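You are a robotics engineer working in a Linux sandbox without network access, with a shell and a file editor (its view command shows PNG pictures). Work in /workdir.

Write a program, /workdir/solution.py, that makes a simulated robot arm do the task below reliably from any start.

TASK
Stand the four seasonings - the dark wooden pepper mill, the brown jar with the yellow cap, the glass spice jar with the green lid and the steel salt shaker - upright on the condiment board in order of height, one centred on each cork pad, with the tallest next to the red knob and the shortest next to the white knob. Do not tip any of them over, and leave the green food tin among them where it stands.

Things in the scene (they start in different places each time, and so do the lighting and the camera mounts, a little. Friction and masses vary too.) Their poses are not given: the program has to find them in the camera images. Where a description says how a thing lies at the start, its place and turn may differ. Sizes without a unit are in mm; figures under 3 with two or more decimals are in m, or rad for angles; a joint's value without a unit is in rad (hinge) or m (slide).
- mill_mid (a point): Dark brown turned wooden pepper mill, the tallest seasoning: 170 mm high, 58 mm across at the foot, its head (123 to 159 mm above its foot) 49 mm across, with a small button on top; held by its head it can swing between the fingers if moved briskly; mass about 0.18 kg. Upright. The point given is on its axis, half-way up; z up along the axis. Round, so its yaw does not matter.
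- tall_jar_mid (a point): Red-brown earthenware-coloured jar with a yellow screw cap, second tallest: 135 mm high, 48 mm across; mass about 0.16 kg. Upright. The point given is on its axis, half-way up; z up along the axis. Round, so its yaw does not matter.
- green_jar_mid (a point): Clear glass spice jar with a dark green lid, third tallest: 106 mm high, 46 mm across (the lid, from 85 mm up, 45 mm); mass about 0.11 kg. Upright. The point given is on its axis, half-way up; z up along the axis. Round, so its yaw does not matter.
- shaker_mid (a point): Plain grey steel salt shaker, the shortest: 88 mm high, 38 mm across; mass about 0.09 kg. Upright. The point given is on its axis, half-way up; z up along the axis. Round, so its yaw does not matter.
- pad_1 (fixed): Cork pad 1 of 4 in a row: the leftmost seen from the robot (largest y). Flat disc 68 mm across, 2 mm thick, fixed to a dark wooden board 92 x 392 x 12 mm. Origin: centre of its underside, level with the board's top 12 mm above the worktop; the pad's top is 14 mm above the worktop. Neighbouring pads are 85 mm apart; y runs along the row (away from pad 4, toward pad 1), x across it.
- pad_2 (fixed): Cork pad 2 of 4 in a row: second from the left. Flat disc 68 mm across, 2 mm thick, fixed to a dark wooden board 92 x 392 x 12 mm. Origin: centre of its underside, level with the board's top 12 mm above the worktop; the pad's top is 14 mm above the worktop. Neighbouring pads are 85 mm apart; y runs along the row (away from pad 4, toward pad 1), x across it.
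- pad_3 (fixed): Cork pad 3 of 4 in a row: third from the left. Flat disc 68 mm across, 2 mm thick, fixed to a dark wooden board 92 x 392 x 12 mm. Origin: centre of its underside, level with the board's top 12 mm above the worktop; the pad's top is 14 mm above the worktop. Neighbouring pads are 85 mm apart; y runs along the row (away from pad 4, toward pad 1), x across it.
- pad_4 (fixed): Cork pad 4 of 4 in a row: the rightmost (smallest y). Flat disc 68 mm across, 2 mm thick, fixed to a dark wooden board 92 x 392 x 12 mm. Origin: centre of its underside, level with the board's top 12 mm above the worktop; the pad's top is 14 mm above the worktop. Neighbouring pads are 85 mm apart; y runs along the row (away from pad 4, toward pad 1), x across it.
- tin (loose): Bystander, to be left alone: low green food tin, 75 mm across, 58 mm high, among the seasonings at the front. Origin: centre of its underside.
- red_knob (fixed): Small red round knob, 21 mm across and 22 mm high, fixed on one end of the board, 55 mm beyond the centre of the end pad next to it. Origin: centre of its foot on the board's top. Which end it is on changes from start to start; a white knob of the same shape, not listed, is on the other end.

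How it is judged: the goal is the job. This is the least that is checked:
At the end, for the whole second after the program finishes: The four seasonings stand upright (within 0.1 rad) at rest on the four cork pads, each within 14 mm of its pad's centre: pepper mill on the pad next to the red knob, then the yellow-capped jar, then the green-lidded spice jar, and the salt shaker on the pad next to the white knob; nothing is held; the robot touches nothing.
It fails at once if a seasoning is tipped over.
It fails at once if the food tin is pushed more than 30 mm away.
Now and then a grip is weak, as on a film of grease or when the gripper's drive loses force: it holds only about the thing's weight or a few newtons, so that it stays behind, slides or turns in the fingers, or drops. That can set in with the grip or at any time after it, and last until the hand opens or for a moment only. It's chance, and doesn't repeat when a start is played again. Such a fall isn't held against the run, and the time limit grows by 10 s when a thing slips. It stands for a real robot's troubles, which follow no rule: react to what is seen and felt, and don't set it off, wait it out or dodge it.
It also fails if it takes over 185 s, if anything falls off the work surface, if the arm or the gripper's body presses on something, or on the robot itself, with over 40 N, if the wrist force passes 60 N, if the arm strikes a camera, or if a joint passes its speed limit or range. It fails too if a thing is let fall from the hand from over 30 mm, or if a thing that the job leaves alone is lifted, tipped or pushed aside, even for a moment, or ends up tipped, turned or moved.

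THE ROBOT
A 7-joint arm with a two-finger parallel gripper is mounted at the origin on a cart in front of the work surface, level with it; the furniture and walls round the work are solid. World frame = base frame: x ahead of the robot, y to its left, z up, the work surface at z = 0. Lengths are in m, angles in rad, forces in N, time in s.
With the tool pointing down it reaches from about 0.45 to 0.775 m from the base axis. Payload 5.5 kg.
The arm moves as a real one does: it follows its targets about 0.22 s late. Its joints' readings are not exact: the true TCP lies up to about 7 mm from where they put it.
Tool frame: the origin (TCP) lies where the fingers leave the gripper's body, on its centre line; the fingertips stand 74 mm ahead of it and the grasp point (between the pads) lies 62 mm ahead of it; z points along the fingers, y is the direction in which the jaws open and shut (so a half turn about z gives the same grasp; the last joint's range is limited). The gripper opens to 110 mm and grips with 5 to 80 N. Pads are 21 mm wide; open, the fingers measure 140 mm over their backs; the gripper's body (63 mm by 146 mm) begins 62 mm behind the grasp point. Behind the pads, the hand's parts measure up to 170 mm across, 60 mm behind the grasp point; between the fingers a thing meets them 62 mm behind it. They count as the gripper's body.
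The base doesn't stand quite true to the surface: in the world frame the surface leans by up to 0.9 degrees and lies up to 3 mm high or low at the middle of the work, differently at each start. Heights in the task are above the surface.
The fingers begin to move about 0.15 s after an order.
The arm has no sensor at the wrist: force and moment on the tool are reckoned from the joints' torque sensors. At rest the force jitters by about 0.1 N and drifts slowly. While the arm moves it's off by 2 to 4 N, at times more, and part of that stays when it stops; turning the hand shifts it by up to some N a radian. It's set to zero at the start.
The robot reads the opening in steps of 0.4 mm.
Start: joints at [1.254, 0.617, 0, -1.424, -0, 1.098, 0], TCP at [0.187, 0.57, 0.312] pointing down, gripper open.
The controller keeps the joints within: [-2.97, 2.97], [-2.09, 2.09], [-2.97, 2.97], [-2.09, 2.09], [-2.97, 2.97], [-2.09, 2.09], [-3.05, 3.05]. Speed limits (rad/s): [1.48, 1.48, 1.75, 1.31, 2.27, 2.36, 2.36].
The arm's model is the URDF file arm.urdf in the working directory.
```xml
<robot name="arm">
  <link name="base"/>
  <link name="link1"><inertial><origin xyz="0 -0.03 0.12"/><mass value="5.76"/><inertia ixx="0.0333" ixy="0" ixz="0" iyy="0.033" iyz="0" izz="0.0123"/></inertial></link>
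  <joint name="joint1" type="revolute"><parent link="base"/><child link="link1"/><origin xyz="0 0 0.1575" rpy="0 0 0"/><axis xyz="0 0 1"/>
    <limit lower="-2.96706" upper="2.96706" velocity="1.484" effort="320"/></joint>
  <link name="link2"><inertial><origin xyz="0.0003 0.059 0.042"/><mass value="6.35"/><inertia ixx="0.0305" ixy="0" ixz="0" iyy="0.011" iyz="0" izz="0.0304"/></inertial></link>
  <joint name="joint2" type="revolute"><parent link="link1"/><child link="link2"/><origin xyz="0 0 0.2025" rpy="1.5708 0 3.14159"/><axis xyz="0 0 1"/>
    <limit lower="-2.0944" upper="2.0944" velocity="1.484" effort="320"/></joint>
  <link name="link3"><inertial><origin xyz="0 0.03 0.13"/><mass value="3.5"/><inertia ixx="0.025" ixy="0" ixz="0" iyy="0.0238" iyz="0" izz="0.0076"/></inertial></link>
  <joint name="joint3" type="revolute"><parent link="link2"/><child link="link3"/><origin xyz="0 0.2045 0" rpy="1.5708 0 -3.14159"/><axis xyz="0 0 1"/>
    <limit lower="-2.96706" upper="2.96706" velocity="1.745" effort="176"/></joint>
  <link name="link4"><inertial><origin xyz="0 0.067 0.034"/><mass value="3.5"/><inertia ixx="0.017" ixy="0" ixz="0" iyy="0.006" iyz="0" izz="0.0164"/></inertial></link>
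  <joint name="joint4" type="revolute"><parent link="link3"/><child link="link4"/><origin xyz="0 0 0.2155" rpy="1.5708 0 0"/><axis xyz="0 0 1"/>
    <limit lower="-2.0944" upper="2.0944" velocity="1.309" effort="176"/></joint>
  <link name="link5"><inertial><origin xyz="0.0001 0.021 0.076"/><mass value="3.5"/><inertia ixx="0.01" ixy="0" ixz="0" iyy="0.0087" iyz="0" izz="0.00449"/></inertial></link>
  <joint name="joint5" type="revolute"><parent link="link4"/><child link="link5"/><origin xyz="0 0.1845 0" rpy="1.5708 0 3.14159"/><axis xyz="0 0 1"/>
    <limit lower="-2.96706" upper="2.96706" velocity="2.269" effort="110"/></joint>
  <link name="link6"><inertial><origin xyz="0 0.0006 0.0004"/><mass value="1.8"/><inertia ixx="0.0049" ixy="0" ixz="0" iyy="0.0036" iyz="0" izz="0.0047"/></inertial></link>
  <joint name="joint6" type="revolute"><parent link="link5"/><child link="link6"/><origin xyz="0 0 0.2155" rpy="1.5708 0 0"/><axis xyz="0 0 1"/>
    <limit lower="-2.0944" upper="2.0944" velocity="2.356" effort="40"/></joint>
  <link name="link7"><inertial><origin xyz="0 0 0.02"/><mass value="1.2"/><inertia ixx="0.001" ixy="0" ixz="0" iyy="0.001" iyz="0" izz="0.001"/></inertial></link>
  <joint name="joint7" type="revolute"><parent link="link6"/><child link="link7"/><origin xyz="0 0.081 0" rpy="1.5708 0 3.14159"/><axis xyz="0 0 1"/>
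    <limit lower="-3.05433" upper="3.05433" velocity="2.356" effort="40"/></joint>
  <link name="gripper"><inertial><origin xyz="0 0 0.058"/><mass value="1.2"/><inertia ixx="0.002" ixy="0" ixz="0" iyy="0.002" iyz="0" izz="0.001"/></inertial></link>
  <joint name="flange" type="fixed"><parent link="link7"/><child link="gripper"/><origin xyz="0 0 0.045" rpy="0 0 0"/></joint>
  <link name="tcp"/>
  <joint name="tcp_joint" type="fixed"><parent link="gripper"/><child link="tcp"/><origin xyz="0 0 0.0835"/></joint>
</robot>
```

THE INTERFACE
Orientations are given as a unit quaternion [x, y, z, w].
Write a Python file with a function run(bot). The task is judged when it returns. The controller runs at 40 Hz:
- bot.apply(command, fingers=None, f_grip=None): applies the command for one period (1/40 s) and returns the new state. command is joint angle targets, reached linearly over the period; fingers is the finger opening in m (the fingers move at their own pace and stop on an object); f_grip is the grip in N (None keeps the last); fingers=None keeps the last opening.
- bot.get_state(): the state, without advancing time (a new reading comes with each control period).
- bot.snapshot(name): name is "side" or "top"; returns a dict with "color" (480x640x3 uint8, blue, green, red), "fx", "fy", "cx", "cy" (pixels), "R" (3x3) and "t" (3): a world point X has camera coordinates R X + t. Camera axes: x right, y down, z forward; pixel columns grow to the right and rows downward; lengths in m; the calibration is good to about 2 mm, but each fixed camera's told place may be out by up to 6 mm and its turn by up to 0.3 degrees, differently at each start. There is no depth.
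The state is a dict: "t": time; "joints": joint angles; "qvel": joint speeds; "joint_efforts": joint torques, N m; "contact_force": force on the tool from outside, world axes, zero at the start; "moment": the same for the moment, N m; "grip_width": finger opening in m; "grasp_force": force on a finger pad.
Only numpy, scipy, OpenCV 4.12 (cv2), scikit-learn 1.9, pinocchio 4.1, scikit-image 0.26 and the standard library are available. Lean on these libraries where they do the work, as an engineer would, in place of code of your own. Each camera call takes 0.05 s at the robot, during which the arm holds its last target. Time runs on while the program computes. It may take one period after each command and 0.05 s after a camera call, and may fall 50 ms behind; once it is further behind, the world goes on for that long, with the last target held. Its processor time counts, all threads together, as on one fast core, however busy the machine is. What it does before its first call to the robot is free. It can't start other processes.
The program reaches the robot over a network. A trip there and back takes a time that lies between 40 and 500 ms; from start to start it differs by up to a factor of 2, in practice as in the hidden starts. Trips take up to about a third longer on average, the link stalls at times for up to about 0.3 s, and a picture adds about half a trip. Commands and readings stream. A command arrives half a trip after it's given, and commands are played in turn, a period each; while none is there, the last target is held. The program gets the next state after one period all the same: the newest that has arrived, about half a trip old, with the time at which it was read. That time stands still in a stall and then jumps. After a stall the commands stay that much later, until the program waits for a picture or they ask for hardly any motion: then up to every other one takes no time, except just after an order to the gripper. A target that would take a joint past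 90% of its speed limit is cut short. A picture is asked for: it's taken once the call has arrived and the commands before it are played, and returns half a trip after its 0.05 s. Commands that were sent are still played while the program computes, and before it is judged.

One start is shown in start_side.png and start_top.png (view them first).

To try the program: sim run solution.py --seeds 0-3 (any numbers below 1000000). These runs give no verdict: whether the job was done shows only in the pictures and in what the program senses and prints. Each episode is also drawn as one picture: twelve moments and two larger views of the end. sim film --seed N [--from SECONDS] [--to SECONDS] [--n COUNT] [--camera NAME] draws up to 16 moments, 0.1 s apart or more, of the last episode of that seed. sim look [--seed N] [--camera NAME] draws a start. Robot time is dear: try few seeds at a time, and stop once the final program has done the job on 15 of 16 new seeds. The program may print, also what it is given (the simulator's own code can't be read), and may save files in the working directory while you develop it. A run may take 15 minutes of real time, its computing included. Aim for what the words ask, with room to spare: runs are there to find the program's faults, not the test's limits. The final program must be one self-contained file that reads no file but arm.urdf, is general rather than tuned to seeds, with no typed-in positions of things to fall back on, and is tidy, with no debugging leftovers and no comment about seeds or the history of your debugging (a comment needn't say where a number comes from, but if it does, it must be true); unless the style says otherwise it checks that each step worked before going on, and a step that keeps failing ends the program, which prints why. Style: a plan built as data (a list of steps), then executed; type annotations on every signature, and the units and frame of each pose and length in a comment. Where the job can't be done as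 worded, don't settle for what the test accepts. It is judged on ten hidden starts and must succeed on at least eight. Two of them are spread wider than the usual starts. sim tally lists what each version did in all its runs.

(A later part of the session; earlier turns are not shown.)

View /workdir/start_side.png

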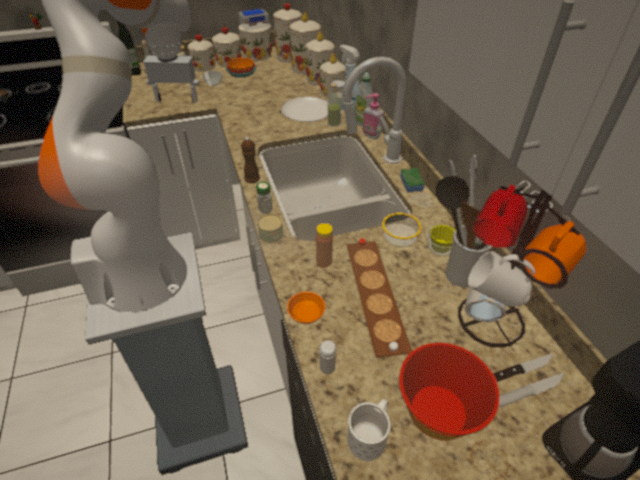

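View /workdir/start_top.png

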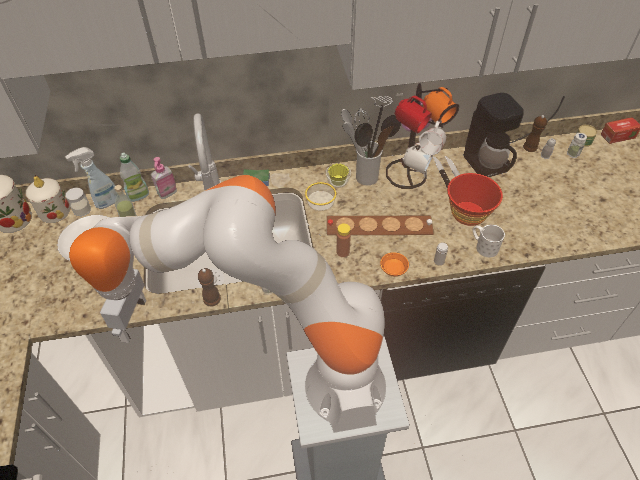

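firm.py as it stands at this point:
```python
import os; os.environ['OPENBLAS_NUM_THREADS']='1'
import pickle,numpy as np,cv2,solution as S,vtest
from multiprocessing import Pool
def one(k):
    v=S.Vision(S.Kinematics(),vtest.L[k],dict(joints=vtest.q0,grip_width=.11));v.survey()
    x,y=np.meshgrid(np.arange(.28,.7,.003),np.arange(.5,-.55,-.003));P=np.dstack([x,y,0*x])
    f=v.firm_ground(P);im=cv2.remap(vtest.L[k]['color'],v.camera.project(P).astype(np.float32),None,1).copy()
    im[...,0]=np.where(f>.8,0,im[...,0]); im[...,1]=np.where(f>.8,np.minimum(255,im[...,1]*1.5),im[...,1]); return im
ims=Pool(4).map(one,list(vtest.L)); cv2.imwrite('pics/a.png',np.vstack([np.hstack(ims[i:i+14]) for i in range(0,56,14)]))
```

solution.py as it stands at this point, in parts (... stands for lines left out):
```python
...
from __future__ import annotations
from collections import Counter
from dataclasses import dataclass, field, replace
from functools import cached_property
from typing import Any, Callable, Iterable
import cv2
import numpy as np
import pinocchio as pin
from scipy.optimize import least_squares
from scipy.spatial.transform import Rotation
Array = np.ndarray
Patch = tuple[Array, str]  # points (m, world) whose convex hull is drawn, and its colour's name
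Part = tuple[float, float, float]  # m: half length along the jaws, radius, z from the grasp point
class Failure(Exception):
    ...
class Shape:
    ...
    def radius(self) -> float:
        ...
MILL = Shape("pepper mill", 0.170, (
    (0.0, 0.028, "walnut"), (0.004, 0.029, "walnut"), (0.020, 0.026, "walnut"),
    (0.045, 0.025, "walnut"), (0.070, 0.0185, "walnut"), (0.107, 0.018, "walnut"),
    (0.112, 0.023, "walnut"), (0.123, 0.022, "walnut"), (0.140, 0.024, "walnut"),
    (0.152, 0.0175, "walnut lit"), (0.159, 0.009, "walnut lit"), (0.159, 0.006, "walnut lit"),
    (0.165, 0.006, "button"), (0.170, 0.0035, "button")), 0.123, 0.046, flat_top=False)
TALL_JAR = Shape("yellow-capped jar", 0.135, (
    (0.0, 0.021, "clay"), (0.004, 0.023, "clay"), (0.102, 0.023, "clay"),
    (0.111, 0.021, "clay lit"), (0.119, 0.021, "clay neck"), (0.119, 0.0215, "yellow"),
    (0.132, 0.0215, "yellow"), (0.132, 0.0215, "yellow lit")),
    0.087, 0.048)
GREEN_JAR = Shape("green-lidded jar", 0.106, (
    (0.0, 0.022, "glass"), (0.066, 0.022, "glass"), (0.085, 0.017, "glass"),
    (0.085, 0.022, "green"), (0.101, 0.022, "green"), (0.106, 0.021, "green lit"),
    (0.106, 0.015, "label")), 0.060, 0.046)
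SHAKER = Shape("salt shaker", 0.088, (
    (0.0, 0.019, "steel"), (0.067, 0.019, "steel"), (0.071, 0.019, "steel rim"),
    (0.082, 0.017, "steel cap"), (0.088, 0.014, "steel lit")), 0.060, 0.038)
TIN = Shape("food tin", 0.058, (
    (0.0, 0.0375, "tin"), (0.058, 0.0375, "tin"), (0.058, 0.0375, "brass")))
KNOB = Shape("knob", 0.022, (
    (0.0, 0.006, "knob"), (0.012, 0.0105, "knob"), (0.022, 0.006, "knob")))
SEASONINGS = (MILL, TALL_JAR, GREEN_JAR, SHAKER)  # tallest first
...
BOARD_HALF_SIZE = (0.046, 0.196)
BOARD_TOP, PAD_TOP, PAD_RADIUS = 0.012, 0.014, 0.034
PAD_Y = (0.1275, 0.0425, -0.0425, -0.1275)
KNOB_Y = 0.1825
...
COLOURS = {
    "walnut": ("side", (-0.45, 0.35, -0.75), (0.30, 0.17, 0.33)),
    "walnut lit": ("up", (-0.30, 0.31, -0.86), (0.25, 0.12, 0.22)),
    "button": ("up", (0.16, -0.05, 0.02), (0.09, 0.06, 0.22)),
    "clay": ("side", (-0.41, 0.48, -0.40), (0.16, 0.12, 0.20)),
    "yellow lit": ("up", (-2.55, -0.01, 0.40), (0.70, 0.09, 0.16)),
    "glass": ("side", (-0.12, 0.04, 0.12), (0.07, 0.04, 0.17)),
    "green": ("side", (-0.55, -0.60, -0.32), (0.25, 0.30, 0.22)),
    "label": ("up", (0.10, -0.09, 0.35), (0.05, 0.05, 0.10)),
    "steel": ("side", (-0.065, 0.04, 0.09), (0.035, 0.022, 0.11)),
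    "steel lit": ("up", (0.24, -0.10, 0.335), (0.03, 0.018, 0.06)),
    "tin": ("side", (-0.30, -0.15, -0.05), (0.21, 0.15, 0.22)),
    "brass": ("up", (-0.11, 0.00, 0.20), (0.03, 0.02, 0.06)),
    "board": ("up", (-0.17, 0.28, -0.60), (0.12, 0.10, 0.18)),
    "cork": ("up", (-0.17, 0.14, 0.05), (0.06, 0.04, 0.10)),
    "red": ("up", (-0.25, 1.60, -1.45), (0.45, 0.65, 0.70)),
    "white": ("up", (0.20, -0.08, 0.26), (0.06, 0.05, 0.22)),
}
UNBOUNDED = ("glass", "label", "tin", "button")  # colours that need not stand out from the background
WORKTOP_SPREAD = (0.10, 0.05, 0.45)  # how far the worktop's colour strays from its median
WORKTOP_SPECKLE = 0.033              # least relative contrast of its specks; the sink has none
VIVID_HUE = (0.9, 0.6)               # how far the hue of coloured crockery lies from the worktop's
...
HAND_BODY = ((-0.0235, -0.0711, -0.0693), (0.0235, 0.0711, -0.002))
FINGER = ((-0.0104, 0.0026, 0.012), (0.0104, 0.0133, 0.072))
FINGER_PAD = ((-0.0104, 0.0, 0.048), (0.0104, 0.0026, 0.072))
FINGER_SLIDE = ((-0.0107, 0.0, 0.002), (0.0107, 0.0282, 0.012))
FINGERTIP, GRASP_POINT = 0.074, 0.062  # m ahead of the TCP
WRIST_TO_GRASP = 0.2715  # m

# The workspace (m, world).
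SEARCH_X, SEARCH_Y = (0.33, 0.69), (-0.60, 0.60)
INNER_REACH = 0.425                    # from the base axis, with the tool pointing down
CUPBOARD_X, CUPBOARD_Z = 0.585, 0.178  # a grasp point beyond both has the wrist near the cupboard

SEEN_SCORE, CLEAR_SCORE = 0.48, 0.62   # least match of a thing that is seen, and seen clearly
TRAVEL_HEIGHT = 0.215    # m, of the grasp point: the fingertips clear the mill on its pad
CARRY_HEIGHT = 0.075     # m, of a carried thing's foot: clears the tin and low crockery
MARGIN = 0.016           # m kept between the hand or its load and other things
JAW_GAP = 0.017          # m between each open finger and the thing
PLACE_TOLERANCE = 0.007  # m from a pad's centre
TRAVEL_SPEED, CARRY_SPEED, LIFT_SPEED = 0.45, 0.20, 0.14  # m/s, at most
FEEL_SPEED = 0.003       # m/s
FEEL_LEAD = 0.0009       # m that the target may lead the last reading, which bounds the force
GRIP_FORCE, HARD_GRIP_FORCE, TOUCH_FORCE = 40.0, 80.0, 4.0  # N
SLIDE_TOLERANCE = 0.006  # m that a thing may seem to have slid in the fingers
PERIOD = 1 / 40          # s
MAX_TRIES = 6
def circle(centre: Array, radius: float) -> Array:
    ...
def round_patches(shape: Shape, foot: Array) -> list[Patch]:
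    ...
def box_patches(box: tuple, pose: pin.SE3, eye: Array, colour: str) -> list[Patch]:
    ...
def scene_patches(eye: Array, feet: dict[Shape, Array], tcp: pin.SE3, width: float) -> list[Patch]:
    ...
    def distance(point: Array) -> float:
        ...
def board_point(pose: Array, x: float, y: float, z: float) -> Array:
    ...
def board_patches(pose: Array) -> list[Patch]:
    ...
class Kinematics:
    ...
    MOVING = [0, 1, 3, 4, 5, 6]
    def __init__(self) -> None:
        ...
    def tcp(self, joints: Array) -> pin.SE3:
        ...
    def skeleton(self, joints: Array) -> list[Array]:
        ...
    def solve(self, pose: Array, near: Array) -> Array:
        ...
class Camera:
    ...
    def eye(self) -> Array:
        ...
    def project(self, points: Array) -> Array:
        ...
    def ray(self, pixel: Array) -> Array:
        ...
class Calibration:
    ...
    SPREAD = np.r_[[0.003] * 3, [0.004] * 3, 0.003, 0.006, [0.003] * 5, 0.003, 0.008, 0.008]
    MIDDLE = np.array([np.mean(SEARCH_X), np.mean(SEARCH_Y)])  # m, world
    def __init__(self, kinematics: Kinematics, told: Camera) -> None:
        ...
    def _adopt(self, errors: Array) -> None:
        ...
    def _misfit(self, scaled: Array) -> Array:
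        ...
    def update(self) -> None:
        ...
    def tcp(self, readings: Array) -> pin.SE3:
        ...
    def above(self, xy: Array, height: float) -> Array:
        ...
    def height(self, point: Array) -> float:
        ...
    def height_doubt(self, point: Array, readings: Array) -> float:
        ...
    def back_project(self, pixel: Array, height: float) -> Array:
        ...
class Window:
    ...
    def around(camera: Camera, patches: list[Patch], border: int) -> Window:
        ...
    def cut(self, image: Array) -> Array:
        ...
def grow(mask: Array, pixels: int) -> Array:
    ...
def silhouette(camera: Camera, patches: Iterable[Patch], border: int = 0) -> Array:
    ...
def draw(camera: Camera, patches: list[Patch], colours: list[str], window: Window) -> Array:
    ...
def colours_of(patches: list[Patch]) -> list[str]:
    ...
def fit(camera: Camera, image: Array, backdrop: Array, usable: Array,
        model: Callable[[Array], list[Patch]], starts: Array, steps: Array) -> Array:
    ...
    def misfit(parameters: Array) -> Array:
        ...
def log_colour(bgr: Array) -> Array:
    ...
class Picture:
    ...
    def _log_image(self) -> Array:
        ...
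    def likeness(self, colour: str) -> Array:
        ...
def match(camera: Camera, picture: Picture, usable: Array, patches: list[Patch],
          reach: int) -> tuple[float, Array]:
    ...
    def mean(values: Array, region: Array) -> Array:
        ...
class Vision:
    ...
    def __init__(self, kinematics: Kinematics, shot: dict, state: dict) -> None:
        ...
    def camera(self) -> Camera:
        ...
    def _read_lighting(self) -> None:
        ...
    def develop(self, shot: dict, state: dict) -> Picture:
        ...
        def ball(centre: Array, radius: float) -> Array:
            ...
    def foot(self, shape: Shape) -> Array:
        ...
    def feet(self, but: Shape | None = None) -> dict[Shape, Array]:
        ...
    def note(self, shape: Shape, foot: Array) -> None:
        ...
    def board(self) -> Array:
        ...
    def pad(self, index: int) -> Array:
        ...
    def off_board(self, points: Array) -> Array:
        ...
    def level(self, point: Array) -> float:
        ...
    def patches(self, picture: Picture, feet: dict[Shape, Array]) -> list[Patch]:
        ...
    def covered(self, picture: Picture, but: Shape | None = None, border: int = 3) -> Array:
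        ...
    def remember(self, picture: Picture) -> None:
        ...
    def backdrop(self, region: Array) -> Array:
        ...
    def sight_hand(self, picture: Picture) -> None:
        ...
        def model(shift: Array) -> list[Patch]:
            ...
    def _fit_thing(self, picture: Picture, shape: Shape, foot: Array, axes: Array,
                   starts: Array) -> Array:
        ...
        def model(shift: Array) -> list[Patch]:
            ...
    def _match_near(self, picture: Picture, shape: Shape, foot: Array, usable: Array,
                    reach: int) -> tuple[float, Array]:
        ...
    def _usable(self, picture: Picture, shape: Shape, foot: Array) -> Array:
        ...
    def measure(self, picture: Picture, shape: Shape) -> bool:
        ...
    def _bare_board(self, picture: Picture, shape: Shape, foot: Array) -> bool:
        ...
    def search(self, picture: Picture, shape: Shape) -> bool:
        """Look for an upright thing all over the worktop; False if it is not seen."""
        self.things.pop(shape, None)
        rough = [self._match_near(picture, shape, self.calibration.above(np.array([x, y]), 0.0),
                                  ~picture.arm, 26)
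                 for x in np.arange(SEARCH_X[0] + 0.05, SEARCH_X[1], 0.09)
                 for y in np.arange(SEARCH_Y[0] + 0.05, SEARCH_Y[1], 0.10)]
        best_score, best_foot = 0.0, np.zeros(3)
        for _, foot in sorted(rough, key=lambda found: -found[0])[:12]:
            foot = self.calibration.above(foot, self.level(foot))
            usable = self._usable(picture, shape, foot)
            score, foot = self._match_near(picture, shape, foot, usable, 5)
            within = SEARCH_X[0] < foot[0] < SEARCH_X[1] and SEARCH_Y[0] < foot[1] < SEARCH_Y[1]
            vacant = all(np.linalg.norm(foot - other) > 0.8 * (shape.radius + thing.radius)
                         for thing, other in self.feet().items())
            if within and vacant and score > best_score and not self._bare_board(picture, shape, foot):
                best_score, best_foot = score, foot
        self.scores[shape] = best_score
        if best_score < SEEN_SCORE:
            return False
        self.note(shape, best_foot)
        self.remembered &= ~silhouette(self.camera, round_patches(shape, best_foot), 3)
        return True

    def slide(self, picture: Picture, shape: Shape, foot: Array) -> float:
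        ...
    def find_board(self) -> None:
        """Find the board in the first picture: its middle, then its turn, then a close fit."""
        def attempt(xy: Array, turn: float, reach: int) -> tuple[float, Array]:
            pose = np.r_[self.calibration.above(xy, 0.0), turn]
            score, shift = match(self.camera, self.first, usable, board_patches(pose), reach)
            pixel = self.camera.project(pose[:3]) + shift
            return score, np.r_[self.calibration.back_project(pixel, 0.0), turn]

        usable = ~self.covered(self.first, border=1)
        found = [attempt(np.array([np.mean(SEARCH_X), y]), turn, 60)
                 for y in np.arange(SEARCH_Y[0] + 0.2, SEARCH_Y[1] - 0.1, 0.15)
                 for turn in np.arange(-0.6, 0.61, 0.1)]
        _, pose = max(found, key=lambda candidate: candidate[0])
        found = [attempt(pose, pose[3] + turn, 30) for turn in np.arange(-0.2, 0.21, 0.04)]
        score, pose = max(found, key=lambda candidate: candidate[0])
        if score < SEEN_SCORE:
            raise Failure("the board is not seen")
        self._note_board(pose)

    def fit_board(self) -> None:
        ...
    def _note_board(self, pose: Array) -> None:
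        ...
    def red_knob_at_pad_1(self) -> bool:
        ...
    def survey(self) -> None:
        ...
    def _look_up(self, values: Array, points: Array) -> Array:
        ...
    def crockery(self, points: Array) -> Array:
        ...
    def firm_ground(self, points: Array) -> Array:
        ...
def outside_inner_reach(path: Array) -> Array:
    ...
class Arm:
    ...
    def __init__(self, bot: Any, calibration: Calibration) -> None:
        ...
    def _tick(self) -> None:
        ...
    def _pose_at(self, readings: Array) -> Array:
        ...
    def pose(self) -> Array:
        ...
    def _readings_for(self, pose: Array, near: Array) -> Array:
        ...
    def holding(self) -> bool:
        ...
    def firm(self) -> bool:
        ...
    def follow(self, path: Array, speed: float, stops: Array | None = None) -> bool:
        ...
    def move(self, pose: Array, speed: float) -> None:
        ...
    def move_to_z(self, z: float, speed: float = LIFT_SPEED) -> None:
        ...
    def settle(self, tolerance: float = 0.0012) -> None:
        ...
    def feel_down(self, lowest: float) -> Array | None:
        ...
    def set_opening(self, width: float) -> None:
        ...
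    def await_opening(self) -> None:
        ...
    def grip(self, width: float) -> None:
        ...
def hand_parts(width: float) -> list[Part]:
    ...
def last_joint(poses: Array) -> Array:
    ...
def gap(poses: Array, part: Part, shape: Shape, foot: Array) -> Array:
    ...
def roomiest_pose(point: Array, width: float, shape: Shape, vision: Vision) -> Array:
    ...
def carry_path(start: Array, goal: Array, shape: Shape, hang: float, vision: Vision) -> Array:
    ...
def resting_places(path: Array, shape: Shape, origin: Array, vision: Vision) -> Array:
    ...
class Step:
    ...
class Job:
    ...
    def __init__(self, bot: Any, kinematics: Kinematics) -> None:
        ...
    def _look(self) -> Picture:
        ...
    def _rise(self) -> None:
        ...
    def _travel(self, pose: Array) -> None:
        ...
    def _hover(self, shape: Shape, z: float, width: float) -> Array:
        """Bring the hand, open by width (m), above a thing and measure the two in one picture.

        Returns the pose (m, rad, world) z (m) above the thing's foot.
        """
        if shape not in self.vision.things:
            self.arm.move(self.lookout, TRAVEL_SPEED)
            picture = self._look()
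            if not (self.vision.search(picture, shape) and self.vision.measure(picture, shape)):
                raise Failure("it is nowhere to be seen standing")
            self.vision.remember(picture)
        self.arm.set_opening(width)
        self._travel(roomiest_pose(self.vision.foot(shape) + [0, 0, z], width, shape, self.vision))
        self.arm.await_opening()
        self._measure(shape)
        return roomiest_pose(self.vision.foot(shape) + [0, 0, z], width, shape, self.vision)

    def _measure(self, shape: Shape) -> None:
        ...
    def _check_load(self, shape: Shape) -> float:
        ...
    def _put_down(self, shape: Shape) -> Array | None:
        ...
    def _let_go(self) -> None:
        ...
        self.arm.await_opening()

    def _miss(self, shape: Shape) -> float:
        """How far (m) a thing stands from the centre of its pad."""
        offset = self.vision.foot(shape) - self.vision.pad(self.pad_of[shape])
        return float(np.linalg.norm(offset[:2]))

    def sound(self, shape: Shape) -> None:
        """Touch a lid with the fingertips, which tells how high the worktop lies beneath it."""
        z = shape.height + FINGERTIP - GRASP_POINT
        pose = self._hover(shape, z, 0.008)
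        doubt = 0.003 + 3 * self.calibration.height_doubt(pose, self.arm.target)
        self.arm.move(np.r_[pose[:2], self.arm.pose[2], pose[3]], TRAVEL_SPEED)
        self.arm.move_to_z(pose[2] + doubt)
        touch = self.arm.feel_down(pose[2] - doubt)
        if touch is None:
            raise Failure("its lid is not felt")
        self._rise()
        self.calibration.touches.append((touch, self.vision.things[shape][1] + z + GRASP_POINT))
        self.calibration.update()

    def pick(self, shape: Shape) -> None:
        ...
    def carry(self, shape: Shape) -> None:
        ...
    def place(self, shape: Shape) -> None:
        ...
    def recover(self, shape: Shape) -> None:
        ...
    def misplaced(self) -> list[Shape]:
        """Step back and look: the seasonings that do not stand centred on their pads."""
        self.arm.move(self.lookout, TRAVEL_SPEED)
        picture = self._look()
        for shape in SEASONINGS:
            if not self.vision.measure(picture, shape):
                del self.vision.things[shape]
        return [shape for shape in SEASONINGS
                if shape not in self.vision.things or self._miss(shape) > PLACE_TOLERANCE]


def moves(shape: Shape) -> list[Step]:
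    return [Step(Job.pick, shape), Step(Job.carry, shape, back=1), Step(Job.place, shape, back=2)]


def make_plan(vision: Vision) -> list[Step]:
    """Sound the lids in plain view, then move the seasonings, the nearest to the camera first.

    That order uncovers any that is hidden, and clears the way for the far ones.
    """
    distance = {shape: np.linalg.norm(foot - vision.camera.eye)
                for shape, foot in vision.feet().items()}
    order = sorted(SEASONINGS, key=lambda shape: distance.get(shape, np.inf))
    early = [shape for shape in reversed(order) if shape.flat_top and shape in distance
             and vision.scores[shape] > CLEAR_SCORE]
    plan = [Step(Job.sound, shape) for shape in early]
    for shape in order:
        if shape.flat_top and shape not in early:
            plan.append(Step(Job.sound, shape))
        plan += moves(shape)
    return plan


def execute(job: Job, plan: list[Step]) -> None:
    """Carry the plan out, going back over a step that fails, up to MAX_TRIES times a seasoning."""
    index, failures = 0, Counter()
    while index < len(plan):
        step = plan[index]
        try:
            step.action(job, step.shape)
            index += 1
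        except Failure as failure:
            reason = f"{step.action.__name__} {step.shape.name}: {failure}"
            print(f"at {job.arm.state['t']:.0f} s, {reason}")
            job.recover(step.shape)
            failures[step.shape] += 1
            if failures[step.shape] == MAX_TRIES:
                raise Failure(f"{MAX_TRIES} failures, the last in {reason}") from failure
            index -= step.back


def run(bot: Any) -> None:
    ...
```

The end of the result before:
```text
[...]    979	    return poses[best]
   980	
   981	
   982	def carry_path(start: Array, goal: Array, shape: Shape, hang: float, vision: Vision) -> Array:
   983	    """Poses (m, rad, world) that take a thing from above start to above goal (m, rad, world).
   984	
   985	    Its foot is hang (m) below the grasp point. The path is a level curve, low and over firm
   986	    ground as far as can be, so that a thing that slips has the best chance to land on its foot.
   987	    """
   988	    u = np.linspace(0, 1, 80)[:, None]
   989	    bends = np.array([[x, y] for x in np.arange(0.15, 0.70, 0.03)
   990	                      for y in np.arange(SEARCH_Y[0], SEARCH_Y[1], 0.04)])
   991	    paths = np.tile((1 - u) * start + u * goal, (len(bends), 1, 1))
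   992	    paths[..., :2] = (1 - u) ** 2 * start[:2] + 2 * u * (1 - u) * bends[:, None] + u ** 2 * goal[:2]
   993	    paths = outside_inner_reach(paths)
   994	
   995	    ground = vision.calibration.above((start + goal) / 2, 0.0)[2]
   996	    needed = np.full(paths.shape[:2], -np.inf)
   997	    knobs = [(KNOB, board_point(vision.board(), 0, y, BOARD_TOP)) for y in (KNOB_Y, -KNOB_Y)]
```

```bash
cd /workdir && sed -i 's/"steel lit": ("up", (0.24, -0.10, 0.335), (0.03, 0.018, 0.06))/"steel lit": ("up", (0.24, -0.10, 0.335), (0.045, 0.028, 0.08))/' solution.py && cat > fp.py <<'E'
import os; os.environ['OPENBLAS_NUM_THREADS']='1'
import pickle,numpy as np,cv2,solution as S,vtest
from multiprocessing import Pool
def one(k):
    cv2.setNumThreads(1); S.SEEN_SCORE=.48
    v=S.Vision(S.Kinematics(),vtest.L[k],dict(joints=vtest.q0,grip_width=.11));v.survey();th=dict(v.things);sc=dict(v.scores); ft=v.feet(); s=k
    S.SEEN_SCORE=.05; arm=v.first.arm
    for sh in (S.SHAKER,S.GREEN_JAR):
        v.things=dict(th); v.first.arm=arm
        if sh in th: v.first.arm=arm|S.silhouette(v.camera,S.round_patches(sh,ft[sh]),2)
        ok=v.search(v.first,sh)
        s+=' | %.2f %s  alt %.2f %s'%(sc[sh],ft[sh][:2].round(2) if sh in th else None,v.scores[sh],v.foot(sh)[:2].round(2) if ok else '')
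    return s,[f for f in ft.values()]
R=Pool(4).map(one,list(vtest.L))
for r in R: print(r[0])
A=np.vstack([r[1] for r in R]); print(np.percentile(A,[0,1,5,95,99,100],axis=0).round(2), np.sort(np.hypot(A[:,0],A[:,1]))[[0,1,2,-3,-2,-1]])
E
python fp.py
```

```text
100 | 0.89 [0.38 0.35]  alt 0.35 [ 0.46 -0.58] | 0.92 [0.4  0.27]  alt 0.35 [0.63 0.02]
101 | 0.92 [ 0.42 -0.13]  alt 0.40 [ 0.46 -0.57] | 0.91 [0.39 0.21]  alt 0.32 [0.64 0.02]
102 | 0.91 [ 0.4  -0.35]  alt 0.44 [ 0.46 -0.57] | 0.85 [ 0.44 -0.1 ]  alt 0.26 [0.47 0.02]
103 | 0.88 [0.39 0.18]  alt 0.39 [ 0.46 -0.58] | 0.92 [ 0.49 -0.43]  alt 0.31 [0.65 0.02]
104 | 0.92 [0.38 0.29]  alt 0.51 [0.47 0.05] | 0.92 [0.39 0.17]  alt 0.28 [0.58 0.46]
105 | 0.94 [ 0.51 -0.44]  alt 0.39 [ 0.46 -0.58] | 0.66 [0.39 0.35]  alt 0.38 [ 0.41 -0.01]
106 | 0.89 [0.38 0.38]  alt 0.32 [0.53 0.06] | 0.91 [ 0.44 -0.29]  alt 0.47 [ 0.69 -0.2 ]
107 | 0.93 [ 0.41 -0.13]  alt 0.39 [ 0.46 -0.58] | 0.93 [0.38 0.19]  alt 0.35 [0.63 0.03]
108 | 0.88 [0.39 0.38]  alt 0.42 [0.46 0.06] | 0.90 [0.41 0.2 ]  alt 0.28 [0.58 0.47]
109 | 0.94 [ 0.44 -0.12]  alt 0.37 [ 0.46 -0.58] | 0.88 [0.39 0.41]  alt 0.42 [ 0.41 -0.01]
110 | 0.86 [ 0.41 -0.35]  alt 0.46 [ 0.46 -0.58] | 0.90 [0.4  0.17]  alt 0.28 [0.57 0.46]
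111 | 0.94 [ 0.39 -0.34]  alt 0.35 [0.47 0.16] | 0.87 [0.39 0.29]  alt 0.35 [ 0.35 -0.03]
112 | 0.67 [ 0.45 -0.01]  alt 0.36 [ 0.46 -0.58] | 0.53 [0.41 0.4 ]  alt 0.54 [ 0.41 -0.01]
113 | 0.81 [0.39 0.23]  alt 0.42 [ 0.46 -0.58] | 0.92 [ 0.39 -0.47]  alt 0.32 [0.38 0.19]
114 | 0.90 [0.39 0.22]  alt 0.34 [ 0.46 -0.58] | 0.90 [ 0.52 -0.19]  alt 0.39 [0.38 0.18]
115 | 0.92 [ 0.51 -0.46]  alt 0.38 [ 0.46 -0.58] | 0.88 [0.4  0.12]  alt 0.35 [0.63 0.03]
116 | 0.86 [0.38 0.21]  alt 0.38 [0.51 0.05] | 0.91 [ 0.45 -0.45]  alt 0.45 [0.42 0.  ]
117 | 0.89 [ 0.4  -0.42]  alt 0.38 [0.47 0.04] | 0.80 [0.39 0.35]  alt 0.28 [0.34 0.16]
118 | 0.93 [ 0.44 -0.12]  alt 0.35 [ 0.46 -0.58] | 0.93 [0.4  0.19]  alt 0.33 [0.64 0.02]
119 | 0.43 None  alt 0.43 [ 0.46 -0.58] | 0.91 [ 0.51 -0.11]  alt 0.32 [0.63 0.02]
120 | 0.41 None  alt 0.41 [ 0.46 -0.58] | 0.91 [ 0.45 -0.3 ]  alt 0.28 [0.57 0.46]
121 | 0.37 None  alt 0.37 [ 0.46 -0.58] | 0.90 [ 0.45 -0.44]  alt 0.28 [0.58 0.46]
122 | 0.91 [ 0.41 -0.44]  alt 0.36 [ 0.46 -0.58] | 0.90 [ 0.43 -0.06]  alt 0.40 [0.42 0.  ]
123 | 0.88 [ 0.42 -0.06]  alt 0.44 [ 0.46 -0.57] | 0.91 [ 0.39 -0.35]  alt 0.26 [0.57 0.46]
124 | 0.89 [ 0.45 -0.37]  alt 0.36 [ 0.46 -0.58] | 0.88 [ 0.43 -0.12]  alt 0.29 [0.57 0.46]
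125 | 0.83 [ 0.43 -0.13]  alt 0.34 [ 0.46 -0.58] | 0.88 [0.38 0.41]  alt 0.37 [0.63 0.02]
126 | 0.90 [0.38 0.45]  alt 0.37 [ 0.46 -0.58] | 0.91 [ 0.52 -0.45]  alt 0.34 [0.63 0.02]
127 | 0.95 [0.39 0.23]  alt 0.42 [ 0.46 -0.58] | 0.90 [ 0.45 -0.07]  alt 0.34 [0.63 0.02]
128 | 0.89 [ 0.4  -0.45]  alt 0.33 [0.47 0.06] | 0.89 [0.39 0.4 ]  alt 0.27 [0.58 0.47]
129 | 0.94 [ 0.41 -0.37]  alt 0.41 [ 0.46 -0.58] | 0.92 [ 0.43 -0.08]  alt 0.27 [0.58 0.47]
130 | 0.92 [0.38 0.22]  alt 0.42 [ 0.46 -0.58] | 0.85 [ 0.44 -0.37]  alt 0.38 [ 0.37 -0.04]
131 | 0.78 [0.4  0.25]  alt 0.38 [ 0.46 -0.58] | 0.89 [0.4  0.41]  alt 0.34 [0.63 0.02]
132 | 0.93 [ 0.42 -0.09]  alt 0.38 [ 0.46 -0.59] | 0.91 [0.41 0.16]  alt 0.28 [0.58 0.46]
133 | 0.95 [ 0.46 -0.11]  alt 0.41 [ 0.46 -0.58] | 0.82 [0.4  0.17]  alt 0.47 [ 0.67 -0.19]
134 | 0.80 [ 0.45 -0.04]  alt 0.32 [ 0.46 -0.58] | 0.89 [ 0.38 -0.48]  alt 0.44 [ 0.41 -0.02]
135 | 0.54 [0.4  0.21]  alt 0.42 [ 0.46 -0.58] | 0.90 [ 0.43 -0.05]  alt 0.27 [0.57 0.46]
136 | 0.91 [ 0.49 -0.19]  alt 0.28 [0.53 0.07] | 0.90 [ 0.48 -0.31]  alt 0.30 [0.56 0.02]
137 | 0.93 [ 0.47 -0.41]  alt 0.34 [ 0.46 -0.58] | 0.85 [0.38 0.39]  alt 0.32 [0.63 0.02]
138 | 0.93 [ 0.44 -0.33]  alt 0.40 [ 0.46 -0.58] | 0.89 [0.38 0.23]  alt 0.33 [0.57 0.46]
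139 | 0.93 [ 0.45 -0.08]  alt 0.32 [ 0.46 -0.58] | 0.90 [ 0.49 -0.44]  alt 0.34 [ 0.44 -0.12]
140 | 0.82 [0.39 0.22]  alt 0.52 [ 0.46 -0.58] | 0.91 [ 0.52 -0.04]  alt 0.28 [ 0.69 -0.19]
141 | 0.80 [ 0.43 -0.09]  alt 0.46 [ 0.46 -0.58] | 0.88 [0.39 0.4 ]  alt 0.23 [ 0.45 -0.58]
142 | 0.37 None  alt 0.37 [ 0.46 -0.58] | 0.92 [ 0.42 -0.4 ]  alt 0.34 [0.63 0.02]
143 | 0.93 [ 0.51 -0.46]  alt 0.35 [0.54 0.05] | 0.88 [0.4  0.16]  alt 0.27 [0.57 0.46]
144 | 0.93 [ 0.46 -0.06]  alt 0.37 [ 0.46 -0.58] | 0.93 [0.39 0.24]  alt 0.34 [0.64 0.03]
145 | 0.64 [0.41 0.2 ]  alt 0.37 [ 0.46 -0.57] | 0.88 [ 0.52 -0.08]  alt 0.35 [0.4  0.16]
146 | 0.81 [ 0.39 -0.41]  alt 0.44 [ 0.46 -0.58] | 0.88 [ 0.46 -0.14]  alt 0.27 [ 0.45 -0.59]
147 | 0.93 [ 0.44 -0.07]  alt 0.37 [ 0.46 -0.58] | 0.91 [0.39 0.17]  alt 0.46 [ 0.41 -0.02]
0 | 0.66 [0.38 0.36]  alt 0.43 [ 0.46 -0.58] | 0.91 [ 0.49 -0.05]  alt 0.29 [0.57 0.46]
1 | 0.92 [ 0.48 -0.42]  alt 0.42 [ 0.47 -0.58] | 0.78 [0.41 0.39]  alt 0.28 [0.58 0.45]
2 | 0.90 [ 0.4 -0.4]  alt 0.36 [ 0.47 -0.57] | 0.78 [0.4  0.41]  alt 0.39 [ 0.38 -0.02]
3 | 0.81 [0.4 0.2]  alt 0.40 [ 0.47 -0.58] | 0.89 [0.39 0.27]  alt 0.31 [0.57 0.44]
4 | 0.80 [ 0.43 -0.05]  alt 0.39 [ 0.47 -0.58] | 0.77 [0.4 0.3]  alt 0.34 [ 0.42 -0.08]
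5 | 0.35 None  alt 0.35 [ 0.46 -0.58] | 0.90 [ 0.41 -0.06]  alt 0.35 [0.46 0.02]
6 | 0.87 [0.4 0.2]  alt 0.38 [ 0.47 -0.57] | 0.90 [ 0.53 -0.22]  alt 0.31 [0.65 0.03]
7 | 0.94 [ 0.44 -0.45]  alt 0.38 [ 0.46 -0.58] | 0.88 [0.4  0.37]  alt 0.43 [ 0.41 -0.  ]
[[ 0.38 -0.49 -0.  ]
 [ 0.38 -0.48 -0.  ]
 [ 0.38 -0.45 -0.  ]
 [ 0.49  0.39  0.  ]
 [ 0.52  0.43  0.  ]
 [ 0.53  0.45  0.  ]] [0.38235919 0.38272058 0.38394958 0.68743469 0.68815382 0.69021936]
```

```bash
cd /workdir && python - <<'E'
s=open('solution.py').read()
def rep(a,b):
    global s
    assert s.count(a)==1,a
    s=s.replace(a,b)
rep("(0.33, 0.69), (-0.60, 0.60)","(0.33, 0.69), (-0.56, 0.56)")
rep("np.arange(SEARCH_Y[0] + 0.05, SEARCH_Y[1], 0.10)]","np.arange(SEARCH_Y[0] + 0.01, SEARCH_Y[1], 0.10)]")
rep("np.arange(SEARCH_Y[0] + 0.2, SEARCH_Y[1] - 0.1, 0.15)","np.arange(SEARCH_Y[0] + 0.16, SEARCH_Y[1] - 0.1, 0.15)")
rep('''            self.arm.move(self.lookout, TRAVEL_SPEED)
            picture = self._look()
            if not (self.vision.search(picture, shape) and self.vision.measure(picture, shape)):
                raise Failure("it is nowhere to be seen standing")
            self.vision.remember(picture)
        self.arm.set_opening(width)
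''','''            self.find(shape)
        self.arm.set_opening(width)
''')
rep('''    def sound(self, shape: Shape) -> None:
''','''    def find(self, shape: Shape) -> None:
        """Step back and search the whole worktop for a seasoning."""
        self.arm.move(self.lookout, TRAVEL_SPEED)
        picture = self._look()
        if not (self.vision.search(picture, shape) and self.vision.measure(picture, shape)):
            raise Failure("it is nowhere to be seen standing")
        self.vision.remember(picture)

    def sound(self, shape: Shape) -> None:
''')
a=s.index('def make_plan'); b=s.index('def execute')
s=s[:a]+'''def make_plan(vision: Vision) -> list[Step]:
    """Sound the lids in plain view, then move the seasonings, the nearest to the camera first.

    Any that is not seen clearly is left until the others are out of the way, and sought anew.
    """
    distance = {shape: np.linalg.norm(foot - vision.camera.eye)
                for shape, foot in vision.feet().items()}
    order = sorted(SEASONINGS, key=lambda shape: distance.get(shape, np.inf))
    clear = [shape for shape in order if vision.scores[shape] > CLEAR_SCORE]
    plan = [Step(Job.sound, shape) for shape in reversed(clear) if shape.flat_top]
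    for shape in clear:
        plan += moves(shape)
    for shape in order:
        if shape not in clear:
            plan.append(Step(Job.find, shape))
            if shape.flat_top:
                plan.append(Step(Job.sound, shape, back=1))
            plan += moves(shape)
    return plan


'''+s[b:]
open('solution.py','w').write(s)
E
python vtest.py | sed 's/ ([-0-9. ]*)//g' | head -56
```

```text
100 2.8s  | pep 0.90/0.24 | yel 0.94/0.02 | gre 0.92/0.35 | sal 0.89/0.27 | foo 0.84/0.13 y-0.1/0.0 h75 y0.4/0.0 h75 y-0.1/0.0 h78 y-0.1/0.0 h78
101 2.8s  | pep 0.88/0.30 | yel 0.94/0.02 | gre 0.91/0.32 | sal 0.92/0.32 | foo 0.90/0.13 y0.1/0.0 h75 y-0.2/-0.1 h75 y-0.2/0.0 h75 y-0.2/0.0 h75
102 3.0s  | pep 0.85/0.25 | yel 0.91/0.02 | gre 0.85/0.26 | sal 0.91/0.31 | foo 0.86/0.13 y-0.1/0.0 h75 y-0.1/0.0 h75 y-0.1/-0.1 h75 y-0.1/0.0 h75
103 3.0s  | pep 0.90/0.23 | yel 0.90/0.02 | gre 0.91/0.31 | sal 0.88/0.33 | foo 0.88/0.13 y0.0/0.0 h75 y0.0/0.0 h75 y0.0/0.0 h75 y0.0/0.0 h75
104 2.9s  | pep 0.88/0.34 | yel 0.93/0.02 | gre 0.93/0.28 | sal 0.93/0.51 | foo 0.87/0.13 y-1.0/0.0 h75 y-0.2/0.0 h75 y-0.2/0.0 h75 y-0.2/0.2 h75
105 3.0s  | pep 0.89/0.00 | yel 0.93/0.02 | gre 0.66/0.38 | sal 0.94/0.36 | foo 0.85/0.16 y-0.0/0.0 h75 y0.2/0.1 h75 y-0.0/0.0 h75 y-0.0/0.0 h75
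106 3.2s  | pep 0.89/0.29 | yel 0.94/0.02 | gre 0.91/0.47 | sal 0.89/0.32 | foo 0.88/0.18 y0.0/0.0 h75 y-0.8/-0.1 h75 y0.0/0.0 h75 y0.0/0.0 h78
107 3.2s  | pep 0.91/0.17 | yel 0.95/0.02 | gre 0.94/0.35 | sal 0.93/0.33 | foo 0.89/0.13 y0.1/0.2 h75 y0.1/0.0 h75 y0.1/0.0 h75 y0.1/0.0 h75
108 2.9s  | pep 0.88/0.31 | yel 0.95/0.02 | gre 0.90/0.28 | sal 0.88/0.42 | foo 0.85/0.13 y-0.0/0.0 h75 y-0.2/0.1 h75 y-0.2/0.0 h75 y-0.2/0.0 h75
109 2.9s  | pep 0.89/0.29 | yel 0.93/0.02 | gre 0.88/0.42 | sal 0.94/0.33 | foo 0.81/0.21 y0.1/0.0 h75 y-0.1/0.0 h75 y-0.1/0.0 h75 y-0.1/0.0 h75
110 2.9s  | pep 0.87/0.31 | yel 0.94/0.00 | gre 0.91/0.28 | sal 0.87/0.44 | foo 0.56/0.14 y0.0/-0.2 h75 y-0.3/0.0 h75 y-0.3/0.0 h75 y-0.3/0.0 h75
111 3.3s  | pep 0.81/0.00 | yel 0.89/0.00 | gre 0.87/0.35 | sal 0.94/0.35 | foo 0.87/0.23 y0.0/0.0 h75 y-0.2/0.2 h75 y-0.2/-0.3 h75 y-0.2/-0.1 h75
112 3.1s  | pep 0.85/0.28 | yel 0.90/0.00 | gre 0.54/0.54 | sal 0.67/0.35 | foo 0.83/0.21 y-0.1/0.1 h75 y-0.1/0.0 h75 y-0.1/0.0 h75 y-0.1/0.0 h78
113 2.8s  | pep 0.89/0.33 | yel 0.92/0.02 | gre 0.92/0.32 | sal 0.82/0.36 | foo 0.84/0.13 y-0.3/0.0 h75 y-0.2/0.0 h75 y-0.1/0.0 h88 y-0.2/0.1 h75
114 3.0s  | pep 0.89/0.12 | yel 0.90/0.02 | gre 0.90/0.39 | sal 0.92/0.30 | foo 0.82/0.20 y0.1/0.0 h75 y0.1/0.0 h75 y0.1/0.0 h75 y0.1/0.0 h75
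115 2.9s  | pep 0.89/0.22 | yel 0.93/0.02 | gre 0.88/0.35 | sal 0.92/0.36 | foo 0.92/0.13 y0.1/0.7 h75 y-0.1/0.0 h75 y-0.1/0.0 h75 y-0.1/0.0 h75
116 2.9s  | pep 0.87/0.28 | yel 0.93/0.02 | gre 0.91/0.45 | sal 0.86/0.38 | foo 0.87/0.20 y0.0/0.0 h75 y0.3/0.0 h75 y0.0/0.0 h75 y0.0/0.0 h75
117 2.9s  | pep 0.70/0.39 | yel 0.91/0.02 | gre 0.80/0.28 | sal 0.89/0.38 | foo 0.90/0.16 y-0.0/-0.5 h75 y-0.0/0.0 h75 y-0.0/0.0 h75 y-0.0/-0.1 h75
118 2.9s  | pep 0.88/0.29 | yel 0.90/0.02 | gre 0.93/0.33 | sal 0.93/0.31 | foo 0.83/0.16 y-0.2/-0.1 h75 y-0.1/0.0 h75 y-0.1/0.0 h75 y-0.1/0.0 h75
119 3.0s  | pep 0.89/0.00 | yel 0.92/0.02 | gre 0.91/0.32 | sal 0.35/0.00 ---UNSEEN--- | foo 0.89/0.15 y-0.7/-0.3 h104 y0.3/0.0 h104 y-0.2/0.0 h104
120 3.0s  | pep 0.89/0.25 | yel 0.89/0.02 | gre 0.91/0.28 | sal 0.33/0.00 ---UNSEEN--- | foo 0.84/0.16 y0.6/0.0 h104 y-0.1/0.0 h104 y-0.1/0.0 h104
121 3.0s  | pep 0.91/0.00 | yel 0.93/0.02 | gre 0.90/0.28 | sal 0.29/0.00 ---UNSEEN--- | foo 0.84/0.17 y0.0/-0.1 h104 y0.0/0.0 h104 y0.0/0.0 h104
122 3.0s  | pep 0.68/0.31 | yel 0.95/0.02 | gre 0.90/0.40 | sal 0.91/0.32 | foo 0.89/0.15 y-0.2/0.0 h75 y-0.2/0.0 h75 y-0.2/0.0 h75 y-0.2/0.0 h75
123 3.0s  | pep 0.82/0.25 | yel 0.93/0.02 | gre 0.91/0.26 | sal 0.88/0.37 | foo 0.83/0.13 y0.0/0.0 h75 y-0.3/0.0 h88 y-0.3/0.0 h75 y-0.3/0.1 h75
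124 3.1s  | pep 0.91/0.00 | yel 0.94/0.02 | gre 0.88/0.29 | sal 0.89/0.27 | foo 0.87/0.13 y-0.0/0.0 h75 y-0.0/0.0 h75 y-0.0/0.0 h75 y-0.0/0.0 h75
125 3.0s  | pep 0.89/0.26 | yel 0.93/0.02 | gre 0.88/0.37 | sal 0.83/0.33 | foo 0.88/0.13 y-0.1/0.0 h75 y-0.1/-0.2 h75 y-0.1/0.0 h75 y-0.1/0.0 h75
126 3.0s  | pep 0.90/0.26 | yel 0.93/0.02 | gre 0.91/0.34 | sal 0.90/0.34 | foo 0.84/0.16 y0.0/0.0 h75 y0.3/0.0 h75 y0.0/0.0 h75 y0.0/0.0 h78
127 2.8s  | pep 0.88/0.28 | yel 0.93/0.00 | gre 0.90/0.34 | sal 0.95/0.31 | foo 0.90/0.18 y0.0/0.1 h75 y0.2/0.0 h78 y0.0/0.0 h75 y0.0/0.0 h75
128 2.6s  | pep 0.90/0.09 | yel 0.91/0.02 | gre 0.89/0.27 | sal 0.89/0.33 | foo 0.82/0.13 y-0.4/0.0 h75 y-0.3/0.2 h75 y-0.3/0.0 h75 y-0.3/0.0 h75
129 3.0s  | pep 0.91/0.00 | yel 0.88/0.02 | gre 0.92/0.27 | sal 0.94/0.27 | foo 0.92/0.16 y0.0/0.0 h75 y0.0/0.0 h75 y0.0/0.0 h75 y0.0/0.0 h75
130 3.0s  | pep 0.83/0.25 | yel 0.91/0.00 | gre 0.86/0.38 | sal 0.93/0.34 | foo 0.92/0.15 y-0.0/0.0 h75 y-0.1/-0.1 h75 y-0.0/0.0 h75 y-0.1/0.0 h75
131 3.0s  | pep 0.89/0.30 | yel 0.93/0.02 | gre 0.89/0.34 | sal 0.80/0.32 | foo 0.83/0.13 y0.2/0.0 h75 y-0.4/0.0 h75 y-0.4/0.0 h75 y-0.4/0.0 h75
132 2.9s  | pep 0.70/0.00 | yel 0.95/0.00 | gre 0.91/0.28 | sal 0.93/0.22 | foo 0.90/0.21 y0.5/0.0 h75 y0.0/0.1 h75 y0.0/0.0 h75 y0.0/0.0 h75
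133 2.8s  | pep 0.79/0.20 | yel 0.88/0.00 | gre 0.83/0.47 | sal 0.95/0.40 | foo 0.79/0.21 y0.7/0.3 h75 y0.2/0.0 h75 y0.1/0.0 h75 y0.1/0.1 h75
134 3.0s  | pep 0.85/0.28 | yel 0.71/0.00 | gre 0.89/0.44 | sal 0.80/0.30 | foo 0.87/0.18 y-0.3/0.0 h75 y-0.2/0.0 h88 y-0.2/0.0 h75 y-0.2/0.0 h75
135 3.1s  | pep 0.84/0.32 | yel 0.93/0.02 | gre 0.90/0.27 | sal 0.54/0.31 | foo 0.46/0.00 ---UNSEEN--- y0.5/0.0 h75 y0.3/0.0 h78 y-0.0/0.0 h78 y-0.0/0.0 h75
136 3.0s  | pep 0.90/0.20 | yel 0.90/0.03 | gre 0.90/0.30 | sal 0.91/0.28 | foo 0.82/0.12 y0.4/0.0 h75 y-0.0/0.0 h75 y-0.0/0.0 h75 y-0.0/0.0 h75
137 2.9s  | pep 0.84/0.00 | yel 0.84/0.02 | gre 0.86/0.32 | sal 0.93/0.28 | foo 0.89/0.12 y0.1/0.0 h75 y0.1/0.3 h75 y0.1/0.0 h75 y0.1/0.0 h75
138 3.0s  | pep 0.87/0.23 | yel 0.87/0.02 | gre 0.89/0.33 | sal 0.93/0.30 | foo 0.82/0.16 y0.4/-1.0 h75 y-0.0/0.0 h75 y-0.1/0.0 h75 y0.1/0.0 h75
139 2.8s  | pep 0.86/0.07 | yel 0.92/0.00 | gre 0.90/0.34 | sal 0.94/0.30 | foo 0.87/0.22 y0.0/0.0 h75 y-0.1/0.2 h75 y-0.1/0.0 h75 y-0.1/0.0 h75
140 3.0s  | pep 0.89/0.16 | yel 0.94/0.00 | gre 0.91/0.28 | sal 0.88/0.40 | foo 0.91/0.15 y-0.4/0.3 h75 y-0.4/-0.2 h75 y-0.4/0.0 h75 y-0.4/0.0 h75
141 2.9s  | pep 0.77/0.28 | yel 0.93/0.00 | gre 0.88/0.20 | sal 0.80/0.28 | foo 0.73/0.18 y-0.1/0.0 h75 y-0.1/0.0 h75 y-0.1/0.0 h75 y-0.1/0.0 h75
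142 3.1s  | pep 0.87/0.00 | yel 0.92/0.02 | gre 0.92/0.34 | sal 0.29/0.00 ---UNSEEN--- | foo 0.91/0.13 y-0.1/0.0 h104 y-0.1/0.0 h104 y-0.1/0.0 h104
143 2.9s  | pep 0.90/0.32 | yel 0.93/0.02 | gre 0.90/0.27 | sal 0.93/0.35 | foo 0.83/0.14 y0.1/0.3 h75 y-0.0/0.0 h75 y-0.0/0.0 h75 y-0.0/-0.1 h75
144 3.0s  | pep 0.84/0.24 | yel 0.92/0.02 | gre 0.94/0.34 | sal 0.93/0.35 | foo 0.82/0.15 y-0.0/0.0 h75 y-0.2/0.2 h75 y-0.2/0.0 h75 y-0.2/0.0 h75
145 3.1s  | pep 0.88/0.29 | yel 0.93/0.02 | gre 0.88/0.35 | sal 0.64/0.32 | foo 0.91/0.15 y-0.3/0.0 h75 y-0.3/0.0 h75 y-0.3/0.0 h75 y-0.3/0.0 h75
146 3.0s  | pep 0.88/0.27 | yel 0.91/0.00 | gre 0.88/0.23 | sal 0.82/0.37 | foo 0.84/0.14 y-0.2/0.0 h75 y-0.4/0.0 h75 y-0.1/0.0 h75 y-0.1/0.1 h75
147 2.9s  | pep 0.75/0.00 | yel 0.90/0.02 | gre 0.93/0.46 | sal 0.93/0.28 | foo 0.89/0.17 y-0.3/0.0 h75 y-0.1/0.0 h75 y-0.1/0.0 h75 y-0.1/0.0 h75
0 3.0s  | pep 0.89/0.27 | yel 0.94/0.02 | gre 0.91/0.29 | sal 0.66/0.41 | foo 0.87/0.13 y0.2/0.0 h75 y-0.2/0.0 h75 y-0.2/0.0 h75 y-0.2/0.0 h75
1 2.8s  | pep 0.89/0.00 | yel 0.90/0.02 | gre 0.78/0.28 | sal 0.92/0.27 | foo 0.83/0.23 y0.0/0.8 h75 y0.0/0.0 h75 y0.0/0.0 h75 y0.0/0.0 h75
2 2.7s  | pep 0.87/0.27 | yel 0.94/0.00 | gre 0.78/0.39 | sal 0.90/0.34 | foo 0.50/0.15 y-0.3/0.0 h75 y-0.3/0.0 h75 y-0.3/0.0 h75 y-0.3/0.0 h75
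3 3.0s  | pep 0.90/0.23 | yel 0.93/0.02 | gre 0.89/0.31 | sal 0.82/0.29 | foo 0.82/0.13 y0.3/0.0 h75 y-0.0/0.0 h75 y-0.0/0.0 h75 y-0.0/0.0 h75
4 3.0s  | pep 0.81/0.25 | yel 0.89/0.02 | gre 0.77/0.34 | sal 0.81/0.30 | foo 0.91/0.13 y-0.2/0.0 h75 y-0.1/0.1 h75 y-0.1/0.0 h75 y-0.1/0.0 h75
5 3.1s  | pep 0.90/0.00 | yel 0.91/0.02 | gre 0.90/0.35 | sal 0.32/0.00 ---UNSEEN--- | foo 0.90/0.14 y0.6/0.0 h104 y-0.0/0.0 h104 y-0.0/0.0 h104
6 3.0s  | pep 0.89/0.21 | yel 0.93/0.00 | gre 0.90/0.31 | sal 0.88/0.34 | foo 0.84/0.18 y0.2/-0.1 h75 y0.1/-0.1 h75 y0.1/0.0 h75 y0.1/0.0 h75
7 2.9s  | pep 0.93/0.28 | yel 0.93/0.02 | gre 0.88/0.43 | sal 0.94/0.35 | foo 0.89/0.18 y-0.1/0.0 h75 y-0.1/0.0 h75 y-0.1/0.0 h75 y-0.1/0.0 h75
```

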